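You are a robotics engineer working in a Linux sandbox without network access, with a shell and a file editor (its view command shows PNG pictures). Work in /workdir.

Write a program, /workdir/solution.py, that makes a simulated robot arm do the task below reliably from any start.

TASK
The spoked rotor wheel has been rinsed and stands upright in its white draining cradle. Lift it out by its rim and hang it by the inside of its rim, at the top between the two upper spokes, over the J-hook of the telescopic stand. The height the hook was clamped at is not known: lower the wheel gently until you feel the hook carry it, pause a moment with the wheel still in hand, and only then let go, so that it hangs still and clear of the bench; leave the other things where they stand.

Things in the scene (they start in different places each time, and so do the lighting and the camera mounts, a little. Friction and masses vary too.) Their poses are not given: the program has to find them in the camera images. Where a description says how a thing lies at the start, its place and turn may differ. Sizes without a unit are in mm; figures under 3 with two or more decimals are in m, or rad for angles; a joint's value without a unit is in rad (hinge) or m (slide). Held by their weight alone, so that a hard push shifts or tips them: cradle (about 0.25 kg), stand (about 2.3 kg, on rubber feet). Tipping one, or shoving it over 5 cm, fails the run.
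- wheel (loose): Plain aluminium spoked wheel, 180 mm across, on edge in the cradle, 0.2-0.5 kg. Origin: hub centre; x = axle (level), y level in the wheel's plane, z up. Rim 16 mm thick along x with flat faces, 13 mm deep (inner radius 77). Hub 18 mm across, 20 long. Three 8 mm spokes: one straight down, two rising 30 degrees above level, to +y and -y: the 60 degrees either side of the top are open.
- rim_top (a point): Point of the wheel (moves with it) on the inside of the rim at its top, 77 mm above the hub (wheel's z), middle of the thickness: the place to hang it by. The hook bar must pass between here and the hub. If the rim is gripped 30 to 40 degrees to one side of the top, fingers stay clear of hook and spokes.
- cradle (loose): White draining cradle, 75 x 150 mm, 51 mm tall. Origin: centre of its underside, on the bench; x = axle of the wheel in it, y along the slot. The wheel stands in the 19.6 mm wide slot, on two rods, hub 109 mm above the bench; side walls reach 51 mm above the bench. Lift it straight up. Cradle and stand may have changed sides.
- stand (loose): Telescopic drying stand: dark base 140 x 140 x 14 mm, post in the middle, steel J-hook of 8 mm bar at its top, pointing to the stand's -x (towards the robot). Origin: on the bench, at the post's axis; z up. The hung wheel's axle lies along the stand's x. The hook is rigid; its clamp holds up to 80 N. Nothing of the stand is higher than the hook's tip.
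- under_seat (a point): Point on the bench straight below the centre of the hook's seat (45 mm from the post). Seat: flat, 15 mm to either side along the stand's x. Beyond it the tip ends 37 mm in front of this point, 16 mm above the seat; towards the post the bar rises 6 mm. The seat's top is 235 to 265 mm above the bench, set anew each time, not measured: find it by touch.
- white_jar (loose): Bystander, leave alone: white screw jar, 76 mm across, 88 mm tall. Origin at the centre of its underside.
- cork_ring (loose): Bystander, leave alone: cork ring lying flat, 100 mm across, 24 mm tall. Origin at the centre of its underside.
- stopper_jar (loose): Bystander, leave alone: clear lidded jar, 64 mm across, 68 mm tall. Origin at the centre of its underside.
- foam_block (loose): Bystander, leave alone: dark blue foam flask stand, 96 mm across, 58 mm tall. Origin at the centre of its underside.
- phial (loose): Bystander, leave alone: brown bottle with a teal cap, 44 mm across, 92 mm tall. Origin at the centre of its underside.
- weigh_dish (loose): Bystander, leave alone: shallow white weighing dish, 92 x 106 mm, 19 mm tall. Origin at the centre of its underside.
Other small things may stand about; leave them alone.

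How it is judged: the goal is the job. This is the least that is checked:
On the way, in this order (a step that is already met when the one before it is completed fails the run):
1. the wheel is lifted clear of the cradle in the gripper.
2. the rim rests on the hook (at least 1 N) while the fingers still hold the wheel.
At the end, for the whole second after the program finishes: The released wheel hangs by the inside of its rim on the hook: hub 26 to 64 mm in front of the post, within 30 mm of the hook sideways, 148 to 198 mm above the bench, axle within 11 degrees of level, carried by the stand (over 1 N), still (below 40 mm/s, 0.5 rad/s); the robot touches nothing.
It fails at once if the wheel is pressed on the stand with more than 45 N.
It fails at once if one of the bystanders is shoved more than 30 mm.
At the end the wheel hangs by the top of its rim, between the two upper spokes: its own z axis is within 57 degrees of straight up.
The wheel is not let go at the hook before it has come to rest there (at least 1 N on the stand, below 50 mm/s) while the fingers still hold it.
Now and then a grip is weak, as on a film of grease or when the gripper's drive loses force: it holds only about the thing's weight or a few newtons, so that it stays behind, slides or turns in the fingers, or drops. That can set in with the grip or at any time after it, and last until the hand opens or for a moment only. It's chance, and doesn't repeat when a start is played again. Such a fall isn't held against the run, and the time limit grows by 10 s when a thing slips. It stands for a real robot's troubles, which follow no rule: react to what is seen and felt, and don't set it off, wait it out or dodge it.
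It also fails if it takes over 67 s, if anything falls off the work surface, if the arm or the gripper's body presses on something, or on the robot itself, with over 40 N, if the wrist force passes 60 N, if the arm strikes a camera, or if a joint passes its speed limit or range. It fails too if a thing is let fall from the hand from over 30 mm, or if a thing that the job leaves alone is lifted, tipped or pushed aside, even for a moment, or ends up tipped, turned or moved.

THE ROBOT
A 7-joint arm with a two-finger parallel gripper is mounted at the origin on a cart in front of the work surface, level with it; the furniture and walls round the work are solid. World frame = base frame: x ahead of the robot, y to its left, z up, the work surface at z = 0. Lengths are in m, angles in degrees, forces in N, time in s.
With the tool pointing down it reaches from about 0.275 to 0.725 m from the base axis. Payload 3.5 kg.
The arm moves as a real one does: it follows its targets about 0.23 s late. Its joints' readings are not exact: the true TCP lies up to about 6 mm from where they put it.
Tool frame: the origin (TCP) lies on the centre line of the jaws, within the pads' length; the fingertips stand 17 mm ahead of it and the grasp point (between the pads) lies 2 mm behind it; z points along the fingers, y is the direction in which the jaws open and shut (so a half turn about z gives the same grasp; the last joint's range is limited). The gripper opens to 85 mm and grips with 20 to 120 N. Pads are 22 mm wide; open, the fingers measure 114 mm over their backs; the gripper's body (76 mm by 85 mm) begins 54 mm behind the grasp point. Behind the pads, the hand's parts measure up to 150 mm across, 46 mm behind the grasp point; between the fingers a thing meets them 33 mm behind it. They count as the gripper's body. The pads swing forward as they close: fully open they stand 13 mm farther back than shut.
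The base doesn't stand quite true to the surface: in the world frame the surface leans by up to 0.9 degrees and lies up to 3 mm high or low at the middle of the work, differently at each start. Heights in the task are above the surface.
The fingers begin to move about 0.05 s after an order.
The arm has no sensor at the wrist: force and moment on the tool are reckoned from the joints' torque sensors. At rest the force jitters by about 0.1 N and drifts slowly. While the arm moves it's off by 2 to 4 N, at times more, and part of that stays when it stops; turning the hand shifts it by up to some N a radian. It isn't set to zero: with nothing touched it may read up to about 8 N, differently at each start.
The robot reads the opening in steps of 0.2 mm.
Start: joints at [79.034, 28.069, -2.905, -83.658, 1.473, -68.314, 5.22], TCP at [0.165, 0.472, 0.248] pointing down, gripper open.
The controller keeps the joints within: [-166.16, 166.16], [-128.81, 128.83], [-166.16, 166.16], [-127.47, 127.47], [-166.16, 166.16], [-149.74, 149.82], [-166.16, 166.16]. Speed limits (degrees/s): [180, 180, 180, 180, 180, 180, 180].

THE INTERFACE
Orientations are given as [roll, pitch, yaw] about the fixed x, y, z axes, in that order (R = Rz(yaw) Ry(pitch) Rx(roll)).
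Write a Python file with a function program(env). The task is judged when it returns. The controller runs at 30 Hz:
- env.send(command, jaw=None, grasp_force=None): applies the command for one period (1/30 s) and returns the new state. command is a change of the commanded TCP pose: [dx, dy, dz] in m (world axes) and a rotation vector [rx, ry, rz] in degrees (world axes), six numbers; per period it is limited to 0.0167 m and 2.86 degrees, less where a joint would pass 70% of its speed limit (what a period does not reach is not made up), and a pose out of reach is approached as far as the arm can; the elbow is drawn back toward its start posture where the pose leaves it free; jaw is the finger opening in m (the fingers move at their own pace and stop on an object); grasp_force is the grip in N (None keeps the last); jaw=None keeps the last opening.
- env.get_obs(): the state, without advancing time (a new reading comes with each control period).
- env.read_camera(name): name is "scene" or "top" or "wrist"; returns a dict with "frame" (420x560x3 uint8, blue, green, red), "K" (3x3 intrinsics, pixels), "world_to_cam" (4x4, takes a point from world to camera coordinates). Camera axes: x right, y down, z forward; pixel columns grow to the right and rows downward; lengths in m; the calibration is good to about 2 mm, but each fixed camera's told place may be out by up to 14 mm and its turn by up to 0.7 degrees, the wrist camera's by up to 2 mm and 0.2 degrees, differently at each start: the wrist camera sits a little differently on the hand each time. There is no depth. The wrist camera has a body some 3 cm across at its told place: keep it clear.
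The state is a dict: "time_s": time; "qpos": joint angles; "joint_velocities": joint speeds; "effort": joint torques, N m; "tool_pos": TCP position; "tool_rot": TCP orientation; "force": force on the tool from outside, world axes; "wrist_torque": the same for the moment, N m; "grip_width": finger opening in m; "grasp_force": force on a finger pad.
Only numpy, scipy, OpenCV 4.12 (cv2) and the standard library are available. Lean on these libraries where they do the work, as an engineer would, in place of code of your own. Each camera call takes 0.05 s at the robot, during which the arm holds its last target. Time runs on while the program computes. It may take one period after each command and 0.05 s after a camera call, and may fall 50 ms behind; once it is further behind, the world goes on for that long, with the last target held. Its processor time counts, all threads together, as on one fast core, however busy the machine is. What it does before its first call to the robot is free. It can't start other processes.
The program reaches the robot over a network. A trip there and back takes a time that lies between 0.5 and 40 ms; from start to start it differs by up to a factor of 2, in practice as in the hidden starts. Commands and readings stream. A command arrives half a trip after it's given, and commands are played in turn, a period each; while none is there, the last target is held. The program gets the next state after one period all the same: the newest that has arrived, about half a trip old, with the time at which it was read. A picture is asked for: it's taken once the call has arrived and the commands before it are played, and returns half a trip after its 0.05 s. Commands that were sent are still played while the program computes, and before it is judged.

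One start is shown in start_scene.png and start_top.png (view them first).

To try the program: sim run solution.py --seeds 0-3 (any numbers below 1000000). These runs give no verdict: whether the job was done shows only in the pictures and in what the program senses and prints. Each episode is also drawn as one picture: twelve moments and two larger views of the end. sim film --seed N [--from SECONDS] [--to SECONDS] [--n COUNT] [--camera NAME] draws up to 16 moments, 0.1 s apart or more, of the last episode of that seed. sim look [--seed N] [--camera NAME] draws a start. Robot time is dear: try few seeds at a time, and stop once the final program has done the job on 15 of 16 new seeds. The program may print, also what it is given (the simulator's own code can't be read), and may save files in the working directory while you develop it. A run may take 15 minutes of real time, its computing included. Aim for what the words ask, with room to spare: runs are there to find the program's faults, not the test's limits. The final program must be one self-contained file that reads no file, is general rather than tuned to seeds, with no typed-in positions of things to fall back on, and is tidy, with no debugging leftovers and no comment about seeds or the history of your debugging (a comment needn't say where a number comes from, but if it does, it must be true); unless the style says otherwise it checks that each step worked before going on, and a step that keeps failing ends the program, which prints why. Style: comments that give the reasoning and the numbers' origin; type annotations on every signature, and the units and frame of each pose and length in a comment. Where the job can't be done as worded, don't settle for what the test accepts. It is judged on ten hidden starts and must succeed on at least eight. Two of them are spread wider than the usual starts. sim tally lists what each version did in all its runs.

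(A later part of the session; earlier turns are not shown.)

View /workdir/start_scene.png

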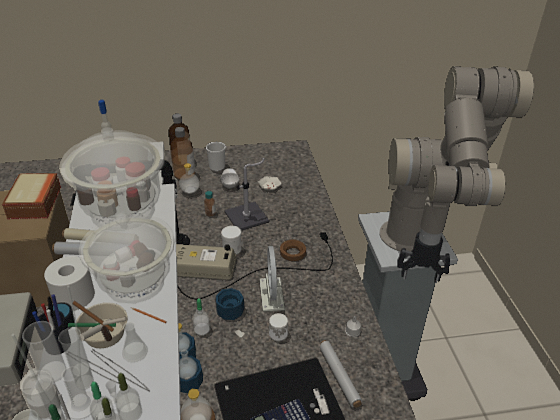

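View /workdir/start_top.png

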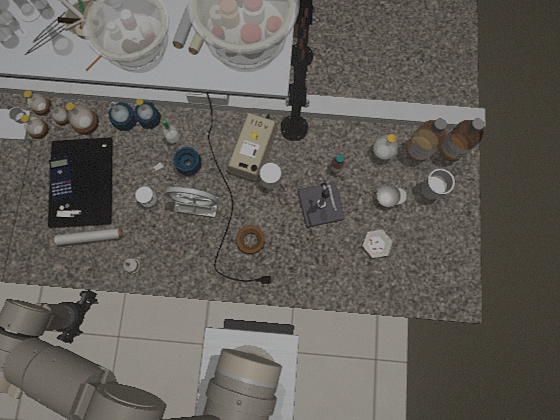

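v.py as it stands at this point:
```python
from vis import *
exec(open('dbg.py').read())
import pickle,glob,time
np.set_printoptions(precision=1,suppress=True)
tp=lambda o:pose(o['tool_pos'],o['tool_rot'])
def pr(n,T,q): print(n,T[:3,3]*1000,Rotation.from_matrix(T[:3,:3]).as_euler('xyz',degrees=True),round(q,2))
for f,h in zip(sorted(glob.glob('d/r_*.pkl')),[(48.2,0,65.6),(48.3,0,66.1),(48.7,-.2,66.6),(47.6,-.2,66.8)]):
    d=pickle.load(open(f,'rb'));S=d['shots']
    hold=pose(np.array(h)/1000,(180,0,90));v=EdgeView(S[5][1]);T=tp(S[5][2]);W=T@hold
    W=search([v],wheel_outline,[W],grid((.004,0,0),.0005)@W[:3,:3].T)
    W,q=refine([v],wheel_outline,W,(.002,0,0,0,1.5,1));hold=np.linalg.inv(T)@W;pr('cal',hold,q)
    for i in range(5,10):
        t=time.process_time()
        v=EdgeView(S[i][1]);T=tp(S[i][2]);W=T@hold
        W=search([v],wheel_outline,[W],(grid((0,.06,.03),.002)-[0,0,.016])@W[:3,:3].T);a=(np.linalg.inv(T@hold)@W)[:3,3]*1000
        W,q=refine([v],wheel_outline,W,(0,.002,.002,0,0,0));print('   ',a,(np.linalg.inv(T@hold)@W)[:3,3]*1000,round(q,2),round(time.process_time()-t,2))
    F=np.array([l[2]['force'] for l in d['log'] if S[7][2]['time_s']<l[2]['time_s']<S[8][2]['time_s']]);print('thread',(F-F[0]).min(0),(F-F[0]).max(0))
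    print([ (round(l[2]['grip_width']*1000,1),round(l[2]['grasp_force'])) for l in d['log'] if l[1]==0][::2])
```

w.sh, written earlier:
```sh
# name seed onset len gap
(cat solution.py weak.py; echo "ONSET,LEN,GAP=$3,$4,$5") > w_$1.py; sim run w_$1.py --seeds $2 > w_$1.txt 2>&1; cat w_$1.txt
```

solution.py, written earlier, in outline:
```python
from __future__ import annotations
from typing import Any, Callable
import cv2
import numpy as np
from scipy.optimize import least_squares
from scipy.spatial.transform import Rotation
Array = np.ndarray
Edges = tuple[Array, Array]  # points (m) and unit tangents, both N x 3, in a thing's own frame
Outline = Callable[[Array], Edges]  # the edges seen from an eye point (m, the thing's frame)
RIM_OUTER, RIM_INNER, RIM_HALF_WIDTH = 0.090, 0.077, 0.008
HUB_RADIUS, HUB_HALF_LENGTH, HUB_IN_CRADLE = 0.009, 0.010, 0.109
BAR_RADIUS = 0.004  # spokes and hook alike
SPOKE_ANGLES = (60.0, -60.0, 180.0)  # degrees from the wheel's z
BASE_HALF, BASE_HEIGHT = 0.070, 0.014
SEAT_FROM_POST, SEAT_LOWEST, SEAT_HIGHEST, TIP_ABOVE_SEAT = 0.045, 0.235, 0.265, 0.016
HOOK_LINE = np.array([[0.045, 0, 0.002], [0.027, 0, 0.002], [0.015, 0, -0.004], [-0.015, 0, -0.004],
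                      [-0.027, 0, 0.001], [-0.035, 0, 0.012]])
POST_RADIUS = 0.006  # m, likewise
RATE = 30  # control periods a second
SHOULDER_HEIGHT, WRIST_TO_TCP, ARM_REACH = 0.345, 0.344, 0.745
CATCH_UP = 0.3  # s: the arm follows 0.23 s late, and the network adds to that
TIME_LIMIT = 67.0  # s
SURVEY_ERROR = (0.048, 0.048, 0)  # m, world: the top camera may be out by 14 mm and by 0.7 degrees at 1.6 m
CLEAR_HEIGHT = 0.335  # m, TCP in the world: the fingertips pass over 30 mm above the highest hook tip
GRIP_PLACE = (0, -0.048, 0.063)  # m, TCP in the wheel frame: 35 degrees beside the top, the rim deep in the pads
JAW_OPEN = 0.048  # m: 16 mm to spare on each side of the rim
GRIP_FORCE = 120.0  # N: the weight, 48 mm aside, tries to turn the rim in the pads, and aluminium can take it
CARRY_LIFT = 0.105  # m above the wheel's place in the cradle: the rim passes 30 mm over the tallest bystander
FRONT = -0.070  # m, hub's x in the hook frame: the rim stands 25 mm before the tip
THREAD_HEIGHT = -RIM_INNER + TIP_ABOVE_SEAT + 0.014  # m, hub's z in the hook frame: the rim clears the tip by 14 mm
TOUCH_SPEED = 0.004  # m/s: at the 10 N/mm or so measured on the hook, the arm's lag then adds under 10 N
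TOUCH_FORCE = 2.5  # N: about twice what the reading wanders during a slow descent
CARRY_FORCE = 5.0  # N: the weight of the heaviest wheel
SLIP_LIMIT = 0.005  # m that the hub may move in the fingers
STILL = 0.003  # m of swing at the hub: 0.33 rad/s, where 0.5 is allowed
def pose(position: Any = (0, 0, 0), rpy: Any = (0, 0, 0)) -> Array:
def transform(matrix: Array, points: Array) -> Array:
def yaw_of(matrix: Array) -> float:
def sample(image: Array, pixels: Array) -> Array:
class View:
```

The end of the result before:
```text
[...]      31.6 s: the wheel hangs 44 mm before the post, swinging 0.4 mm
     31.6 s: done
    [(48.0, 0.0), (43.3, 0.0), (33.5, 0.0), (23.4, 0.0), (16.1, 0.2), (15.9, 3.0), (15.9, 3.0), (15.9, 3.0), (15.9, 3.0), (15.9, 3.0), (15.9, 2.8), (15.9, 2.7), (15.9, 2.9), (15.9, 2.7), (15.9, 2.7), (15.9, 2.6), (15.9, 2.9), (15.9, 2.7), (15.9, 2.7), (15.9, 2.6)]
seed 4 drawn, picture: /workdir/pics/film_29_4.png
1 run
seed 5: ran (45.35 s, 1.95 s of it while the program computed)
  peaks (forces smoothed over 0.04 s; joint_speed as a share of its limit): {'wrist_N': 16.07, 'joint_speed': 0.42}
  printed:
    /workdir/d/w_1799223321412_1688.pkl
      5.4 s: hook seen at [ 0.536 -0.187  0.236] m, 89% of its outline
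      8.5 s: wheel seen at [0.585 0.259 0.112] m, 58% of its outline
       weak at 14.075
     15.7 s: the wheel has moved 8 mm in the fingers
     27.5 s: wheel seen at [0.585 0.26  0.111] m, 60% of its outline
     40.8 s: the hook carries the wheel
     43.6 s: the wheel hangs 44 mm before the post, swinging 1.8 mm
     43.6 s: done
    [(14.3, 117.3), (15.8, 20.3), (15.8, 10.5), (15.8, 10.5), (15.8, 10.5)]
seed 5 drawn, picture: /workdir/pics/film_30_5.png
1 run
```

```bash
cd /workdir; sh w.sh C 6 7.2 99 0.01585; sh w.sh D 7 7.6 0.4 0.01587; sh w.sh E 10 2.6 99 0.01583; sh w.sh F 9 7.7 0.4 0.017
```

```text
seed 6: ran (46.5 s, 2.4 s of it while the program computed)
  peaks (forces smoothed over 0.04 s; joint_speed as a share of its limit): {'wrist_N': 20.4, 'joint_speed': 0.37}
  printed:
    /workdir/d/w_1799223445715_1728.pkl
      4.4 s: hook seen at [0.548 0.253 0.261] m, 81% of its outline
      7.8 s: wheel seen at [ 0.431 -0.293  0.113] m, 58% of its outline
     15.4 s: the wheel has moved 8 mm in the fingers
       weak at 17.1167
     28.3 s: wheel seen at [ 0.433 -0.294  0.113] m, 63% of its outline
     41.9 s: the hook carries the wheel
     44.7 s: the wheel hangs 46 mm before the post, swinging 1.1 mm
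     44.7 s: done
    [(13.8, 119.2), (15.6, 18.9), (15.9, 6.5), (15.9, 6.3), (15.9, 6.2), (15.9, 6.1), (15.9, 6.0), (15.9, 5.9), (15.9, 5.9), (15.9, 5.9), (15.9, 5.9), (15.9, 5.9), (15.9, 5.9), (15.9, 5.9), (15.9, 5.9), (15.9, 5.9), (15.9, 5.9), (15.9, 5.9), (15.9, 5.9), (15.9, 5.9)]
seed 6 drawn, picture: /workdir/pics/film_31_6.png
1 run
seed 7: ran (61.42 s, 2.71 s of it while the program computed)
  peaks (forces smoothed over 0.04 s; joint_speed as a share of its limit): {'wrist_N': 13.93, 'joint_speed': 0.47}
  printed:
    /workdir/d/w_1799223577614_1754.pkl
      5.2 s: hook seen at [ 0.437 -0.212  0.248] m, 83% of its outline
      8.5 s: wheel seen at [0.547 0.23  0.114] m, 57% of its outline
       weak at 18.25
     19.9 s: the wheel has moved 37 mm in the fingers
     25.3 s: the wheel hangs 45 mm before the post, swinging 17.7 mm
     32.8 s: the wheel has moved 35 mm in the fingers
     38.5 s: the wheel hangs 45 mm before the post, swinging 18.2 mm
     43.0 s: the arm met something on its way
     48.9 s: the wheel hangs 44 mm before the post, swinging 4.0 mm
     56.7 s: the hook carries the wheel
     59.5 s: the wheel hangs 44 mm before the post, swinging 1.6 mm
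     59.5 s: done
    [(14.3, 117.6), (15.9, 6.4), (15.9, 6.3), (15.9, 6.5)]
seed 7 drawn, picture: /workdir/pics/film_32_7.png
1 run
seed 10: ran (31.28 s, 1.12 s of it while the program computed)
  peaks (forces smoothed over 0.04 s; joint_speed as a share of its limit): {'wrist_N': 10.78, 'joint_speed': 0.49}
  printed:
    /workdir/d/w_1799223756072_1782.pkl
      5.4 s: hook seen at [0.508 0.283 0.251] m, 89% of its outline
      9.3 s: wheel seen at [ 0.664 -0.291  0.11 ] m, 69% of its outline
       weak at 14.075
     17.2 s: the wheel has moved 39 mm in the fingers
    stopped: no wheel was found standing in the cradle
    [(13.8, 117.7), (15.6, 19.6), (15.9, 7.2), (15.9, 7.1), (15.9, 6.9), (15.9, 6.7), (15.9, 6.6), (15.9, 6.5), (15.9, 6.4), (15.9, 6.4), (15.9, 6.4), (15.9, 6.4), (15.9, 6.4), (15.9, 6.4), (15.9, 6.4), (15.9, 6.4), (15.9, 6.4), (15.9, 6.4), (15.9, 6.4), (15.9, 6.4)]
seed 10 drawn, picture: /workdir/pics/film_33_10.png
1 run
seed 9: ran (37.27 s, 2.01 s of it while the program computed)
  peaks (forces smoothed over 0.04 s; joint_speed as a share of its limit): {'wrist_N': 13.39, 'joint_speed': 0.4}
  printed:
    /workdir/d/w_1799223836143_1808.pkl
      5.7 s: hook seen at [ 0.577 -0.228  0.243] m, 88% of its outline
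      9.2 s: wheel seen at [0.543 0.253 0.106] m, 67% of its outline
       weak at 19.1583
     20.4 s: the wheel has moved 7 mm in the fingers
     25.1 s: the wheel hangs 45 mm before the post, swinging 0.9 mm
     32.8 s: the hook carries the wheel
     35.6 s: the wheel hangs 46 mm before the post, swinging 0.8 mm
     35.6 s: done
    [(14.3, 117.0), (16.6, 0.0), (16.9, 0.0), (16.9, 0.0), (16.9, 0.0), (16.9, 0.0)]
seed 9 drawn, picture: /workdir/pics/film_34_9.png
1 run
```

```bash
cd /workdir; cat > m.py <<'E'
import pickle,sys,cv2,numpy as np
d=pickle.load(open(sys.argv[1],'rb'));a,b=map(float,sys.argv[2:4]);I=[]
for n,c,o in d['shots']:
    if n=='wrist' and a<=o['time_s']<=b:
        im=c['frame'][:,180:480].copy() if len(sys.argv)<6 else c['frame'].copy();cv2.putText(im,'%.1f w%.1f f%.0f'%(o['time_s'],o['grip_width']*1e3,o['grasp_force']),(5,400),0,.6,(0,255,255),2);I.append(im)
k=6 if len(sys.argv)<6 else 3
while len(I)%k: I.append(I[0]*0)
cv2.imwrite(sys.argv[4],np.vstack([np.hstack(I[i:i+k]) for i in range(0,len(I),k)]))
E
python3 m.py d/w_*_1728.pkl 9 24 a.png; python3 m.py d/w_*_1754.pkl 17 49 b.png; python3 m.py d/w_*_1782.pkl 11 40 c.png full
```

View /workdir/a.png

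View /workdir/b.png

View /workdir/c.png

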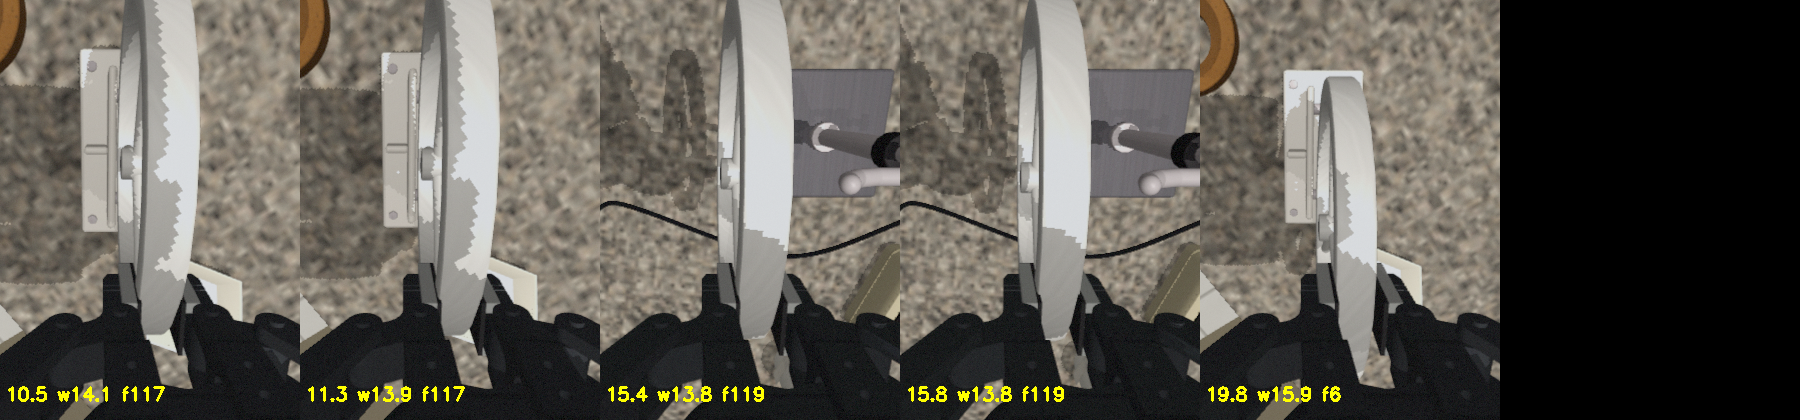

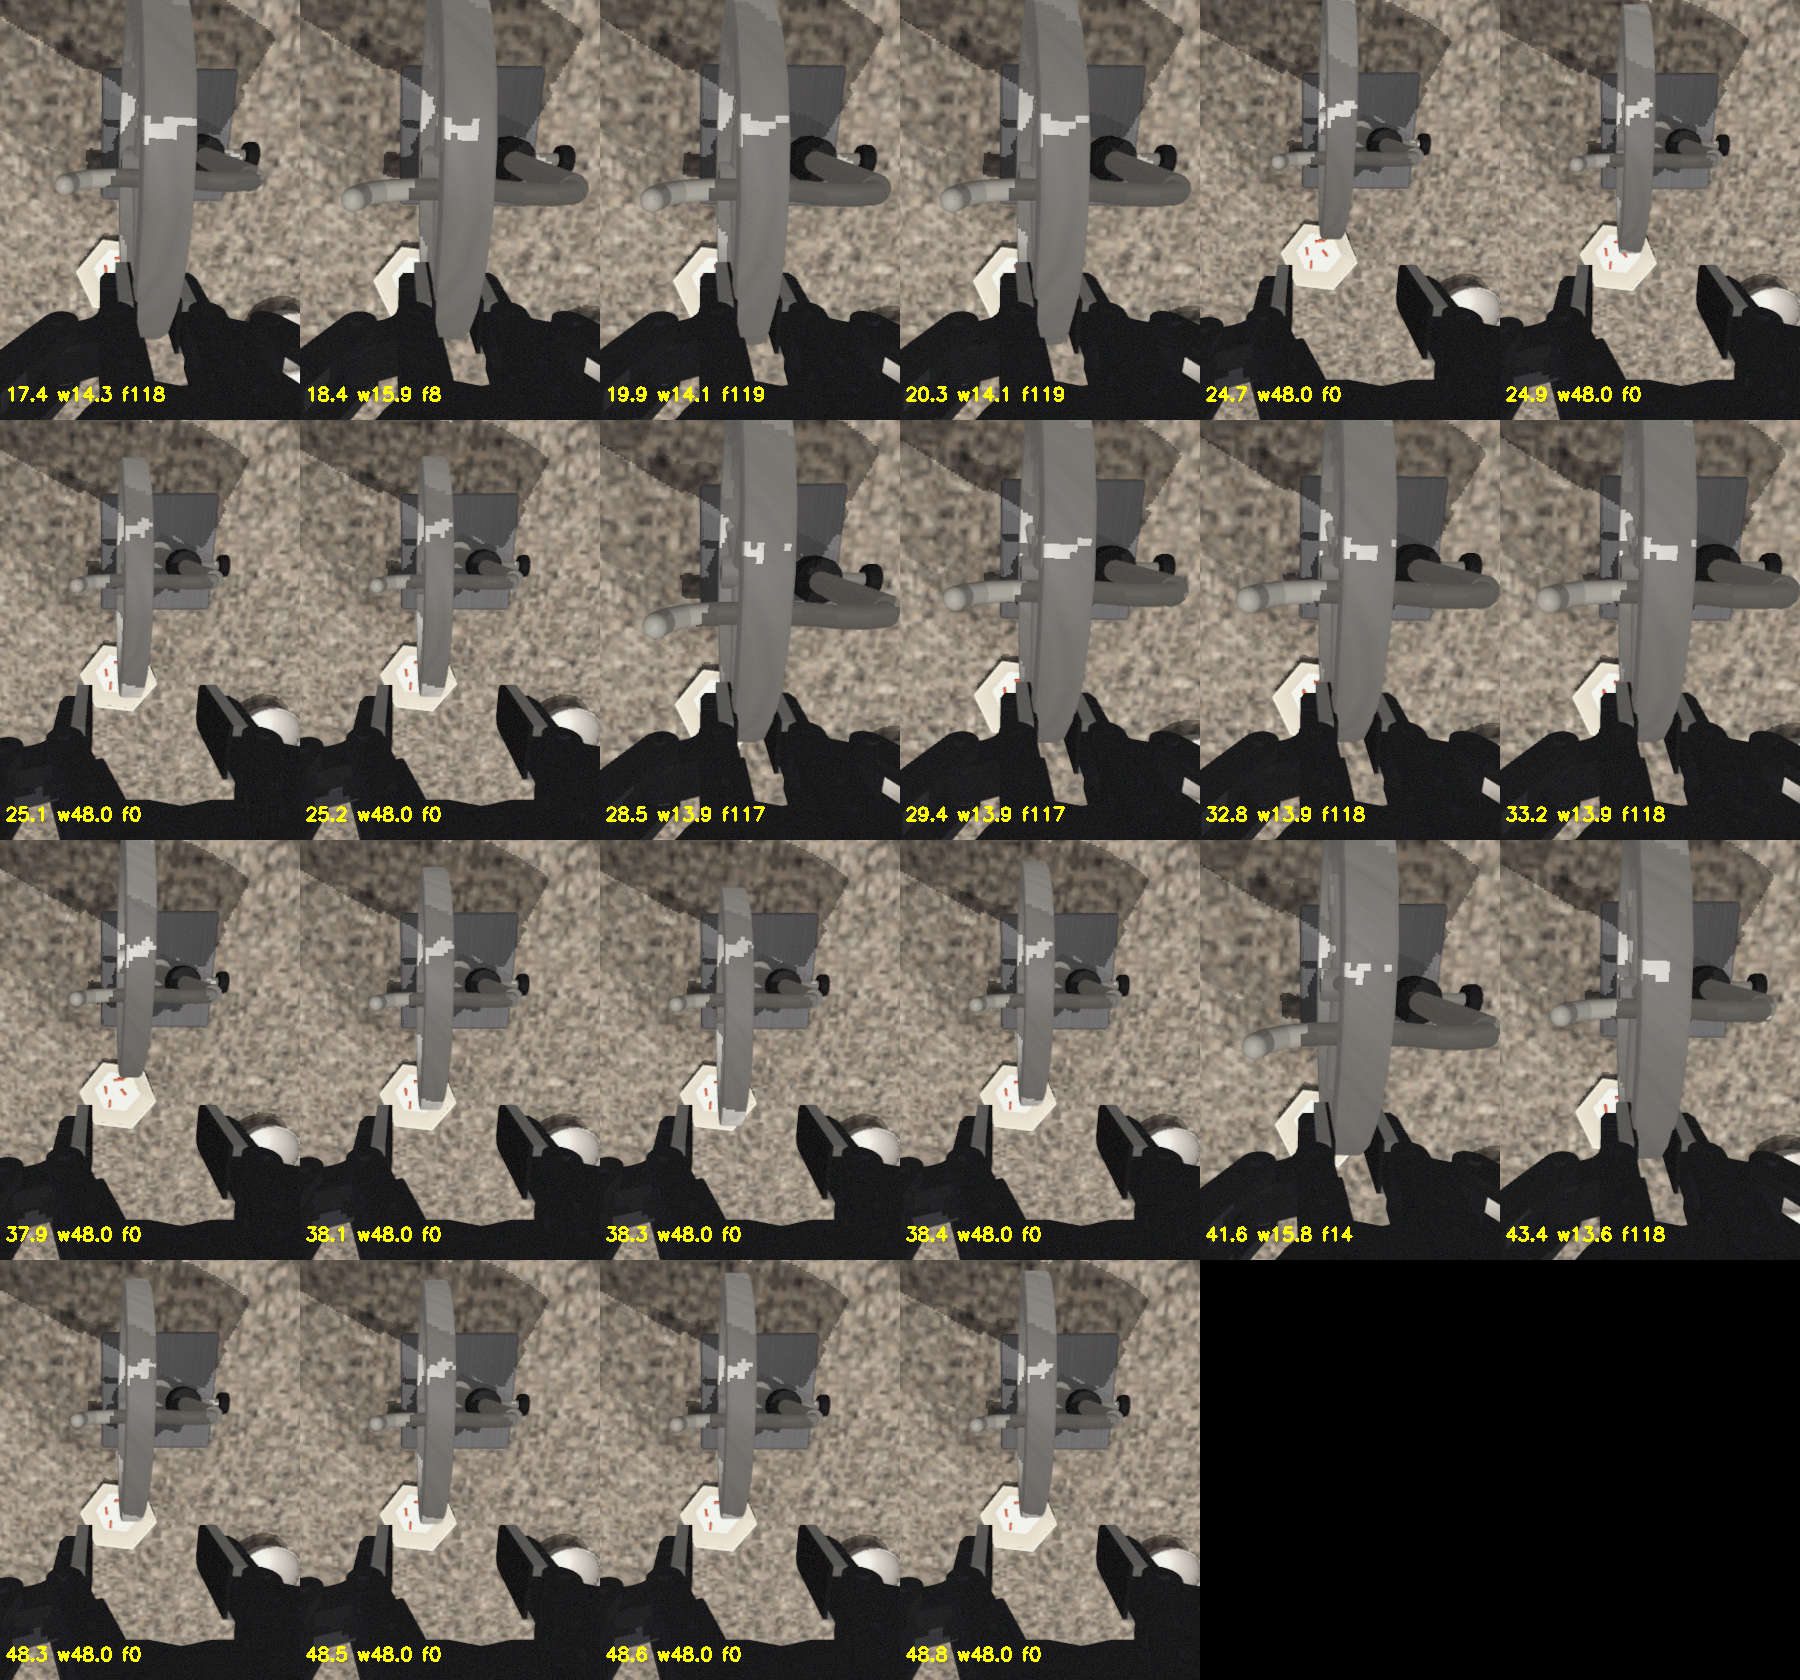

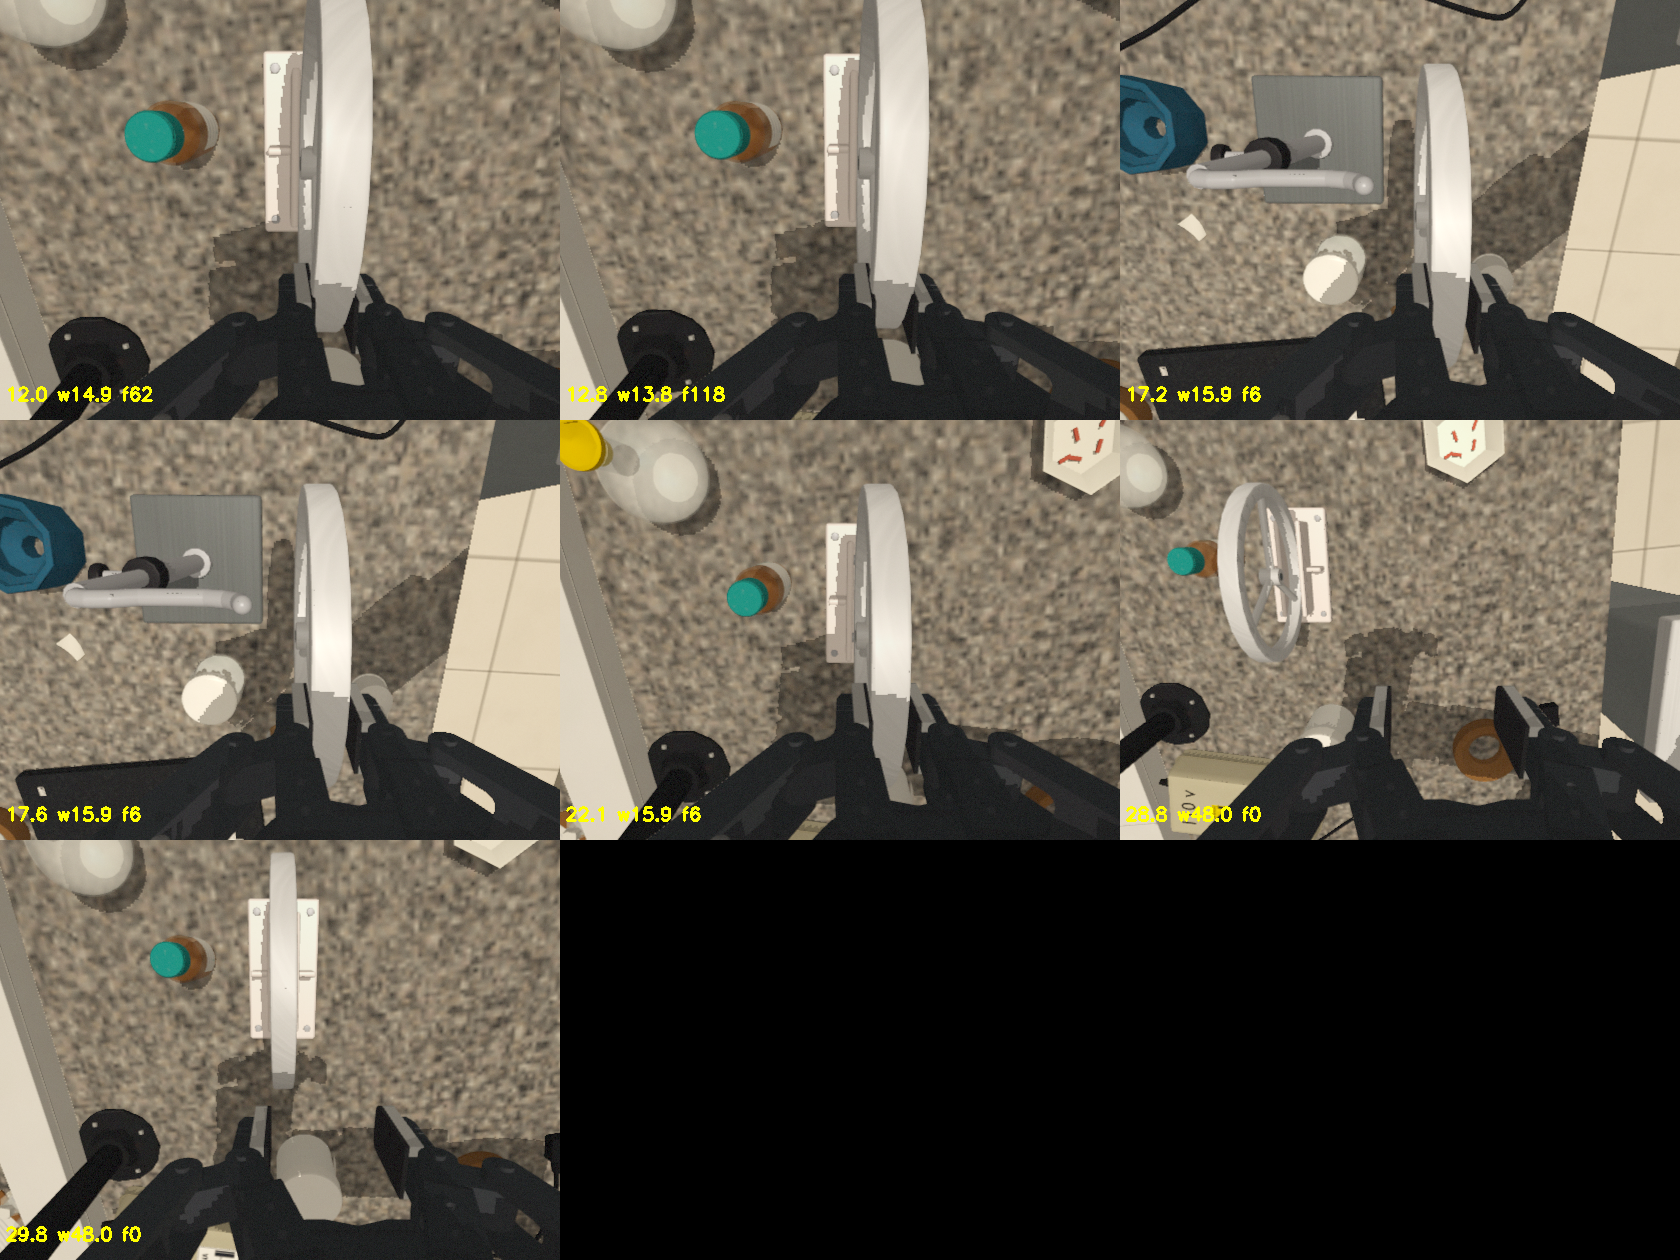

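```bash
cd /workdir; cat > replay.py <<'E'
from solution import *
exec(open('dbg.py').read())
import pickle,glob,time,sys
np.set_printoptions(precision=1,suppress=True,linewidth=150)
tp=lambda o:pose(o['tool_pos'],o['tool_rot'])
def pr(n,T,q=0): print(n,T[:3,3]*1000,Rotation.from_matrix(T[:3,:3]).as_euler('xyz',degrees=True),round(q,2))
def load(k): return pickle.load(open(glob.glob('*/[rw]_*_%s.pkl'%k)[0],'rb'))
E
cat > v.py <<'E'
from replay import *
d=load(1782);S=d['shots'];views=[EdgeView(s[1]) for s in S[-2:]]
c=survey(View(S[0][1]))[0][0];guess=pose((.664,-.291,.11),(0,0,yaw_of(c)))
wheel = search(views, wheel_outline, [guess @ pose(rpy=(0, 0, a)) for a in range(-12, 13, 3)], grid(SURVEY_ERROR, 0.004));pr('s',wheel)
wheel, q = refine(views, wheel_outline, wheel, (0.01, 0.01, 0.005, 0, 1, 3));pr('r',wheel,q)
wheel = search(views[:1], wheel_outline, [wheel @ pose(rpy=(a, 0, 0)) for a in -np.arange(-70,41,5)], np.zeros((1, 3)));pr('s',wheel)
wheel, q = refine(views, wheel_outline, wheel, (0.005, 0.005, 0.005, 2, 1, 1));pr('r',wheel,q)
A=[draw(v,[(wheel_outline,wheel)],(160,260)) for v in views]
d=load(1754);S=d['shots'];
V=[EdgeView(s[1]) for s in S[3:5]];guess=survey(View(S[0][1]))[0][0]@pose((0,0,.109))
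wheel = search(V, wheel_outline, [guess @ pose(rpy=(0, 0, a)) for a in range(-12, 13, 3)], grid(SURVEY_ERROR, 0.004))
wheel, q = refine(V, wheel_outline, wheel, (0.01, 0.01, 0.005, 0, 1, 3));wheel=tilt_free(wheel)
view=EdgeView(S[5][1])
wheel = search([view], wheel_outline, [wheel], grid((0.005, 0, 0), 0.0005) @ wheel[:3, :3].T)
wheel, _ = refine([view], wheel_outline, wheel, (0.002, 0, 0, 0, 0.5, 0.5));g=np.linalg.inv(tp(S[5][2]))@wheel;pr('g',g)
B=[draw(view,[(wheel_outline,wheel)])[:1080,810:1230]]
for s in S[6:11:2]:
    v=EdgeView(s[1]);b=tp(s[2])@g
    sh=grid((0,.07,.044),.002);sh=sh[sh[:,2]<.017]
    w=search([v],wheel_outline,[b],sh@b[:3,:3].T);print(s[2]['time_s'],transform(np.linalg.inv(b),w[:3,3])*1000)
    B.append(draw(v,[(wheel_outline,w)])[:1080,810:1230])
B.append(cv2.cvtColor(cv2.resize((np.linalg.norm(v.field,axis=2)*255).astype(np.uint8),None,fx=3,fy=3),cv2.COLOR_GRAY2BGR)[:1080,810:1230])
cv2.imwrite('a.png',np.hstack(A));cv2.imwrite('b.png',np.hstack(B))
E
export OMP_NUM_THREADS=1 OPENBLAS_NUM_THREADS=1; python3 v.py
```

View /workdir/a.png

View /workdir/b.png

```text
s [ 664. -295.  110.] [ 0.  0. -6.] 0
r [ 665.4 -292.   110.4] [ 0.  -0.1 -6.1] 0.49
s [ 665.4 -292.   110.4] [30.  -0.1 -6.1] 0
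r [ 666.4 -291.1  109.3] [28.2 -0.5 -5.7] 0.63
g [48.1 -0.8 63.3] [-180.     0.4   90.5] 0
12.075 [-0. -4. -2.]
17.3833 [-0. -4. -2.]
19.9333 [ -0.  10. -44.]
```

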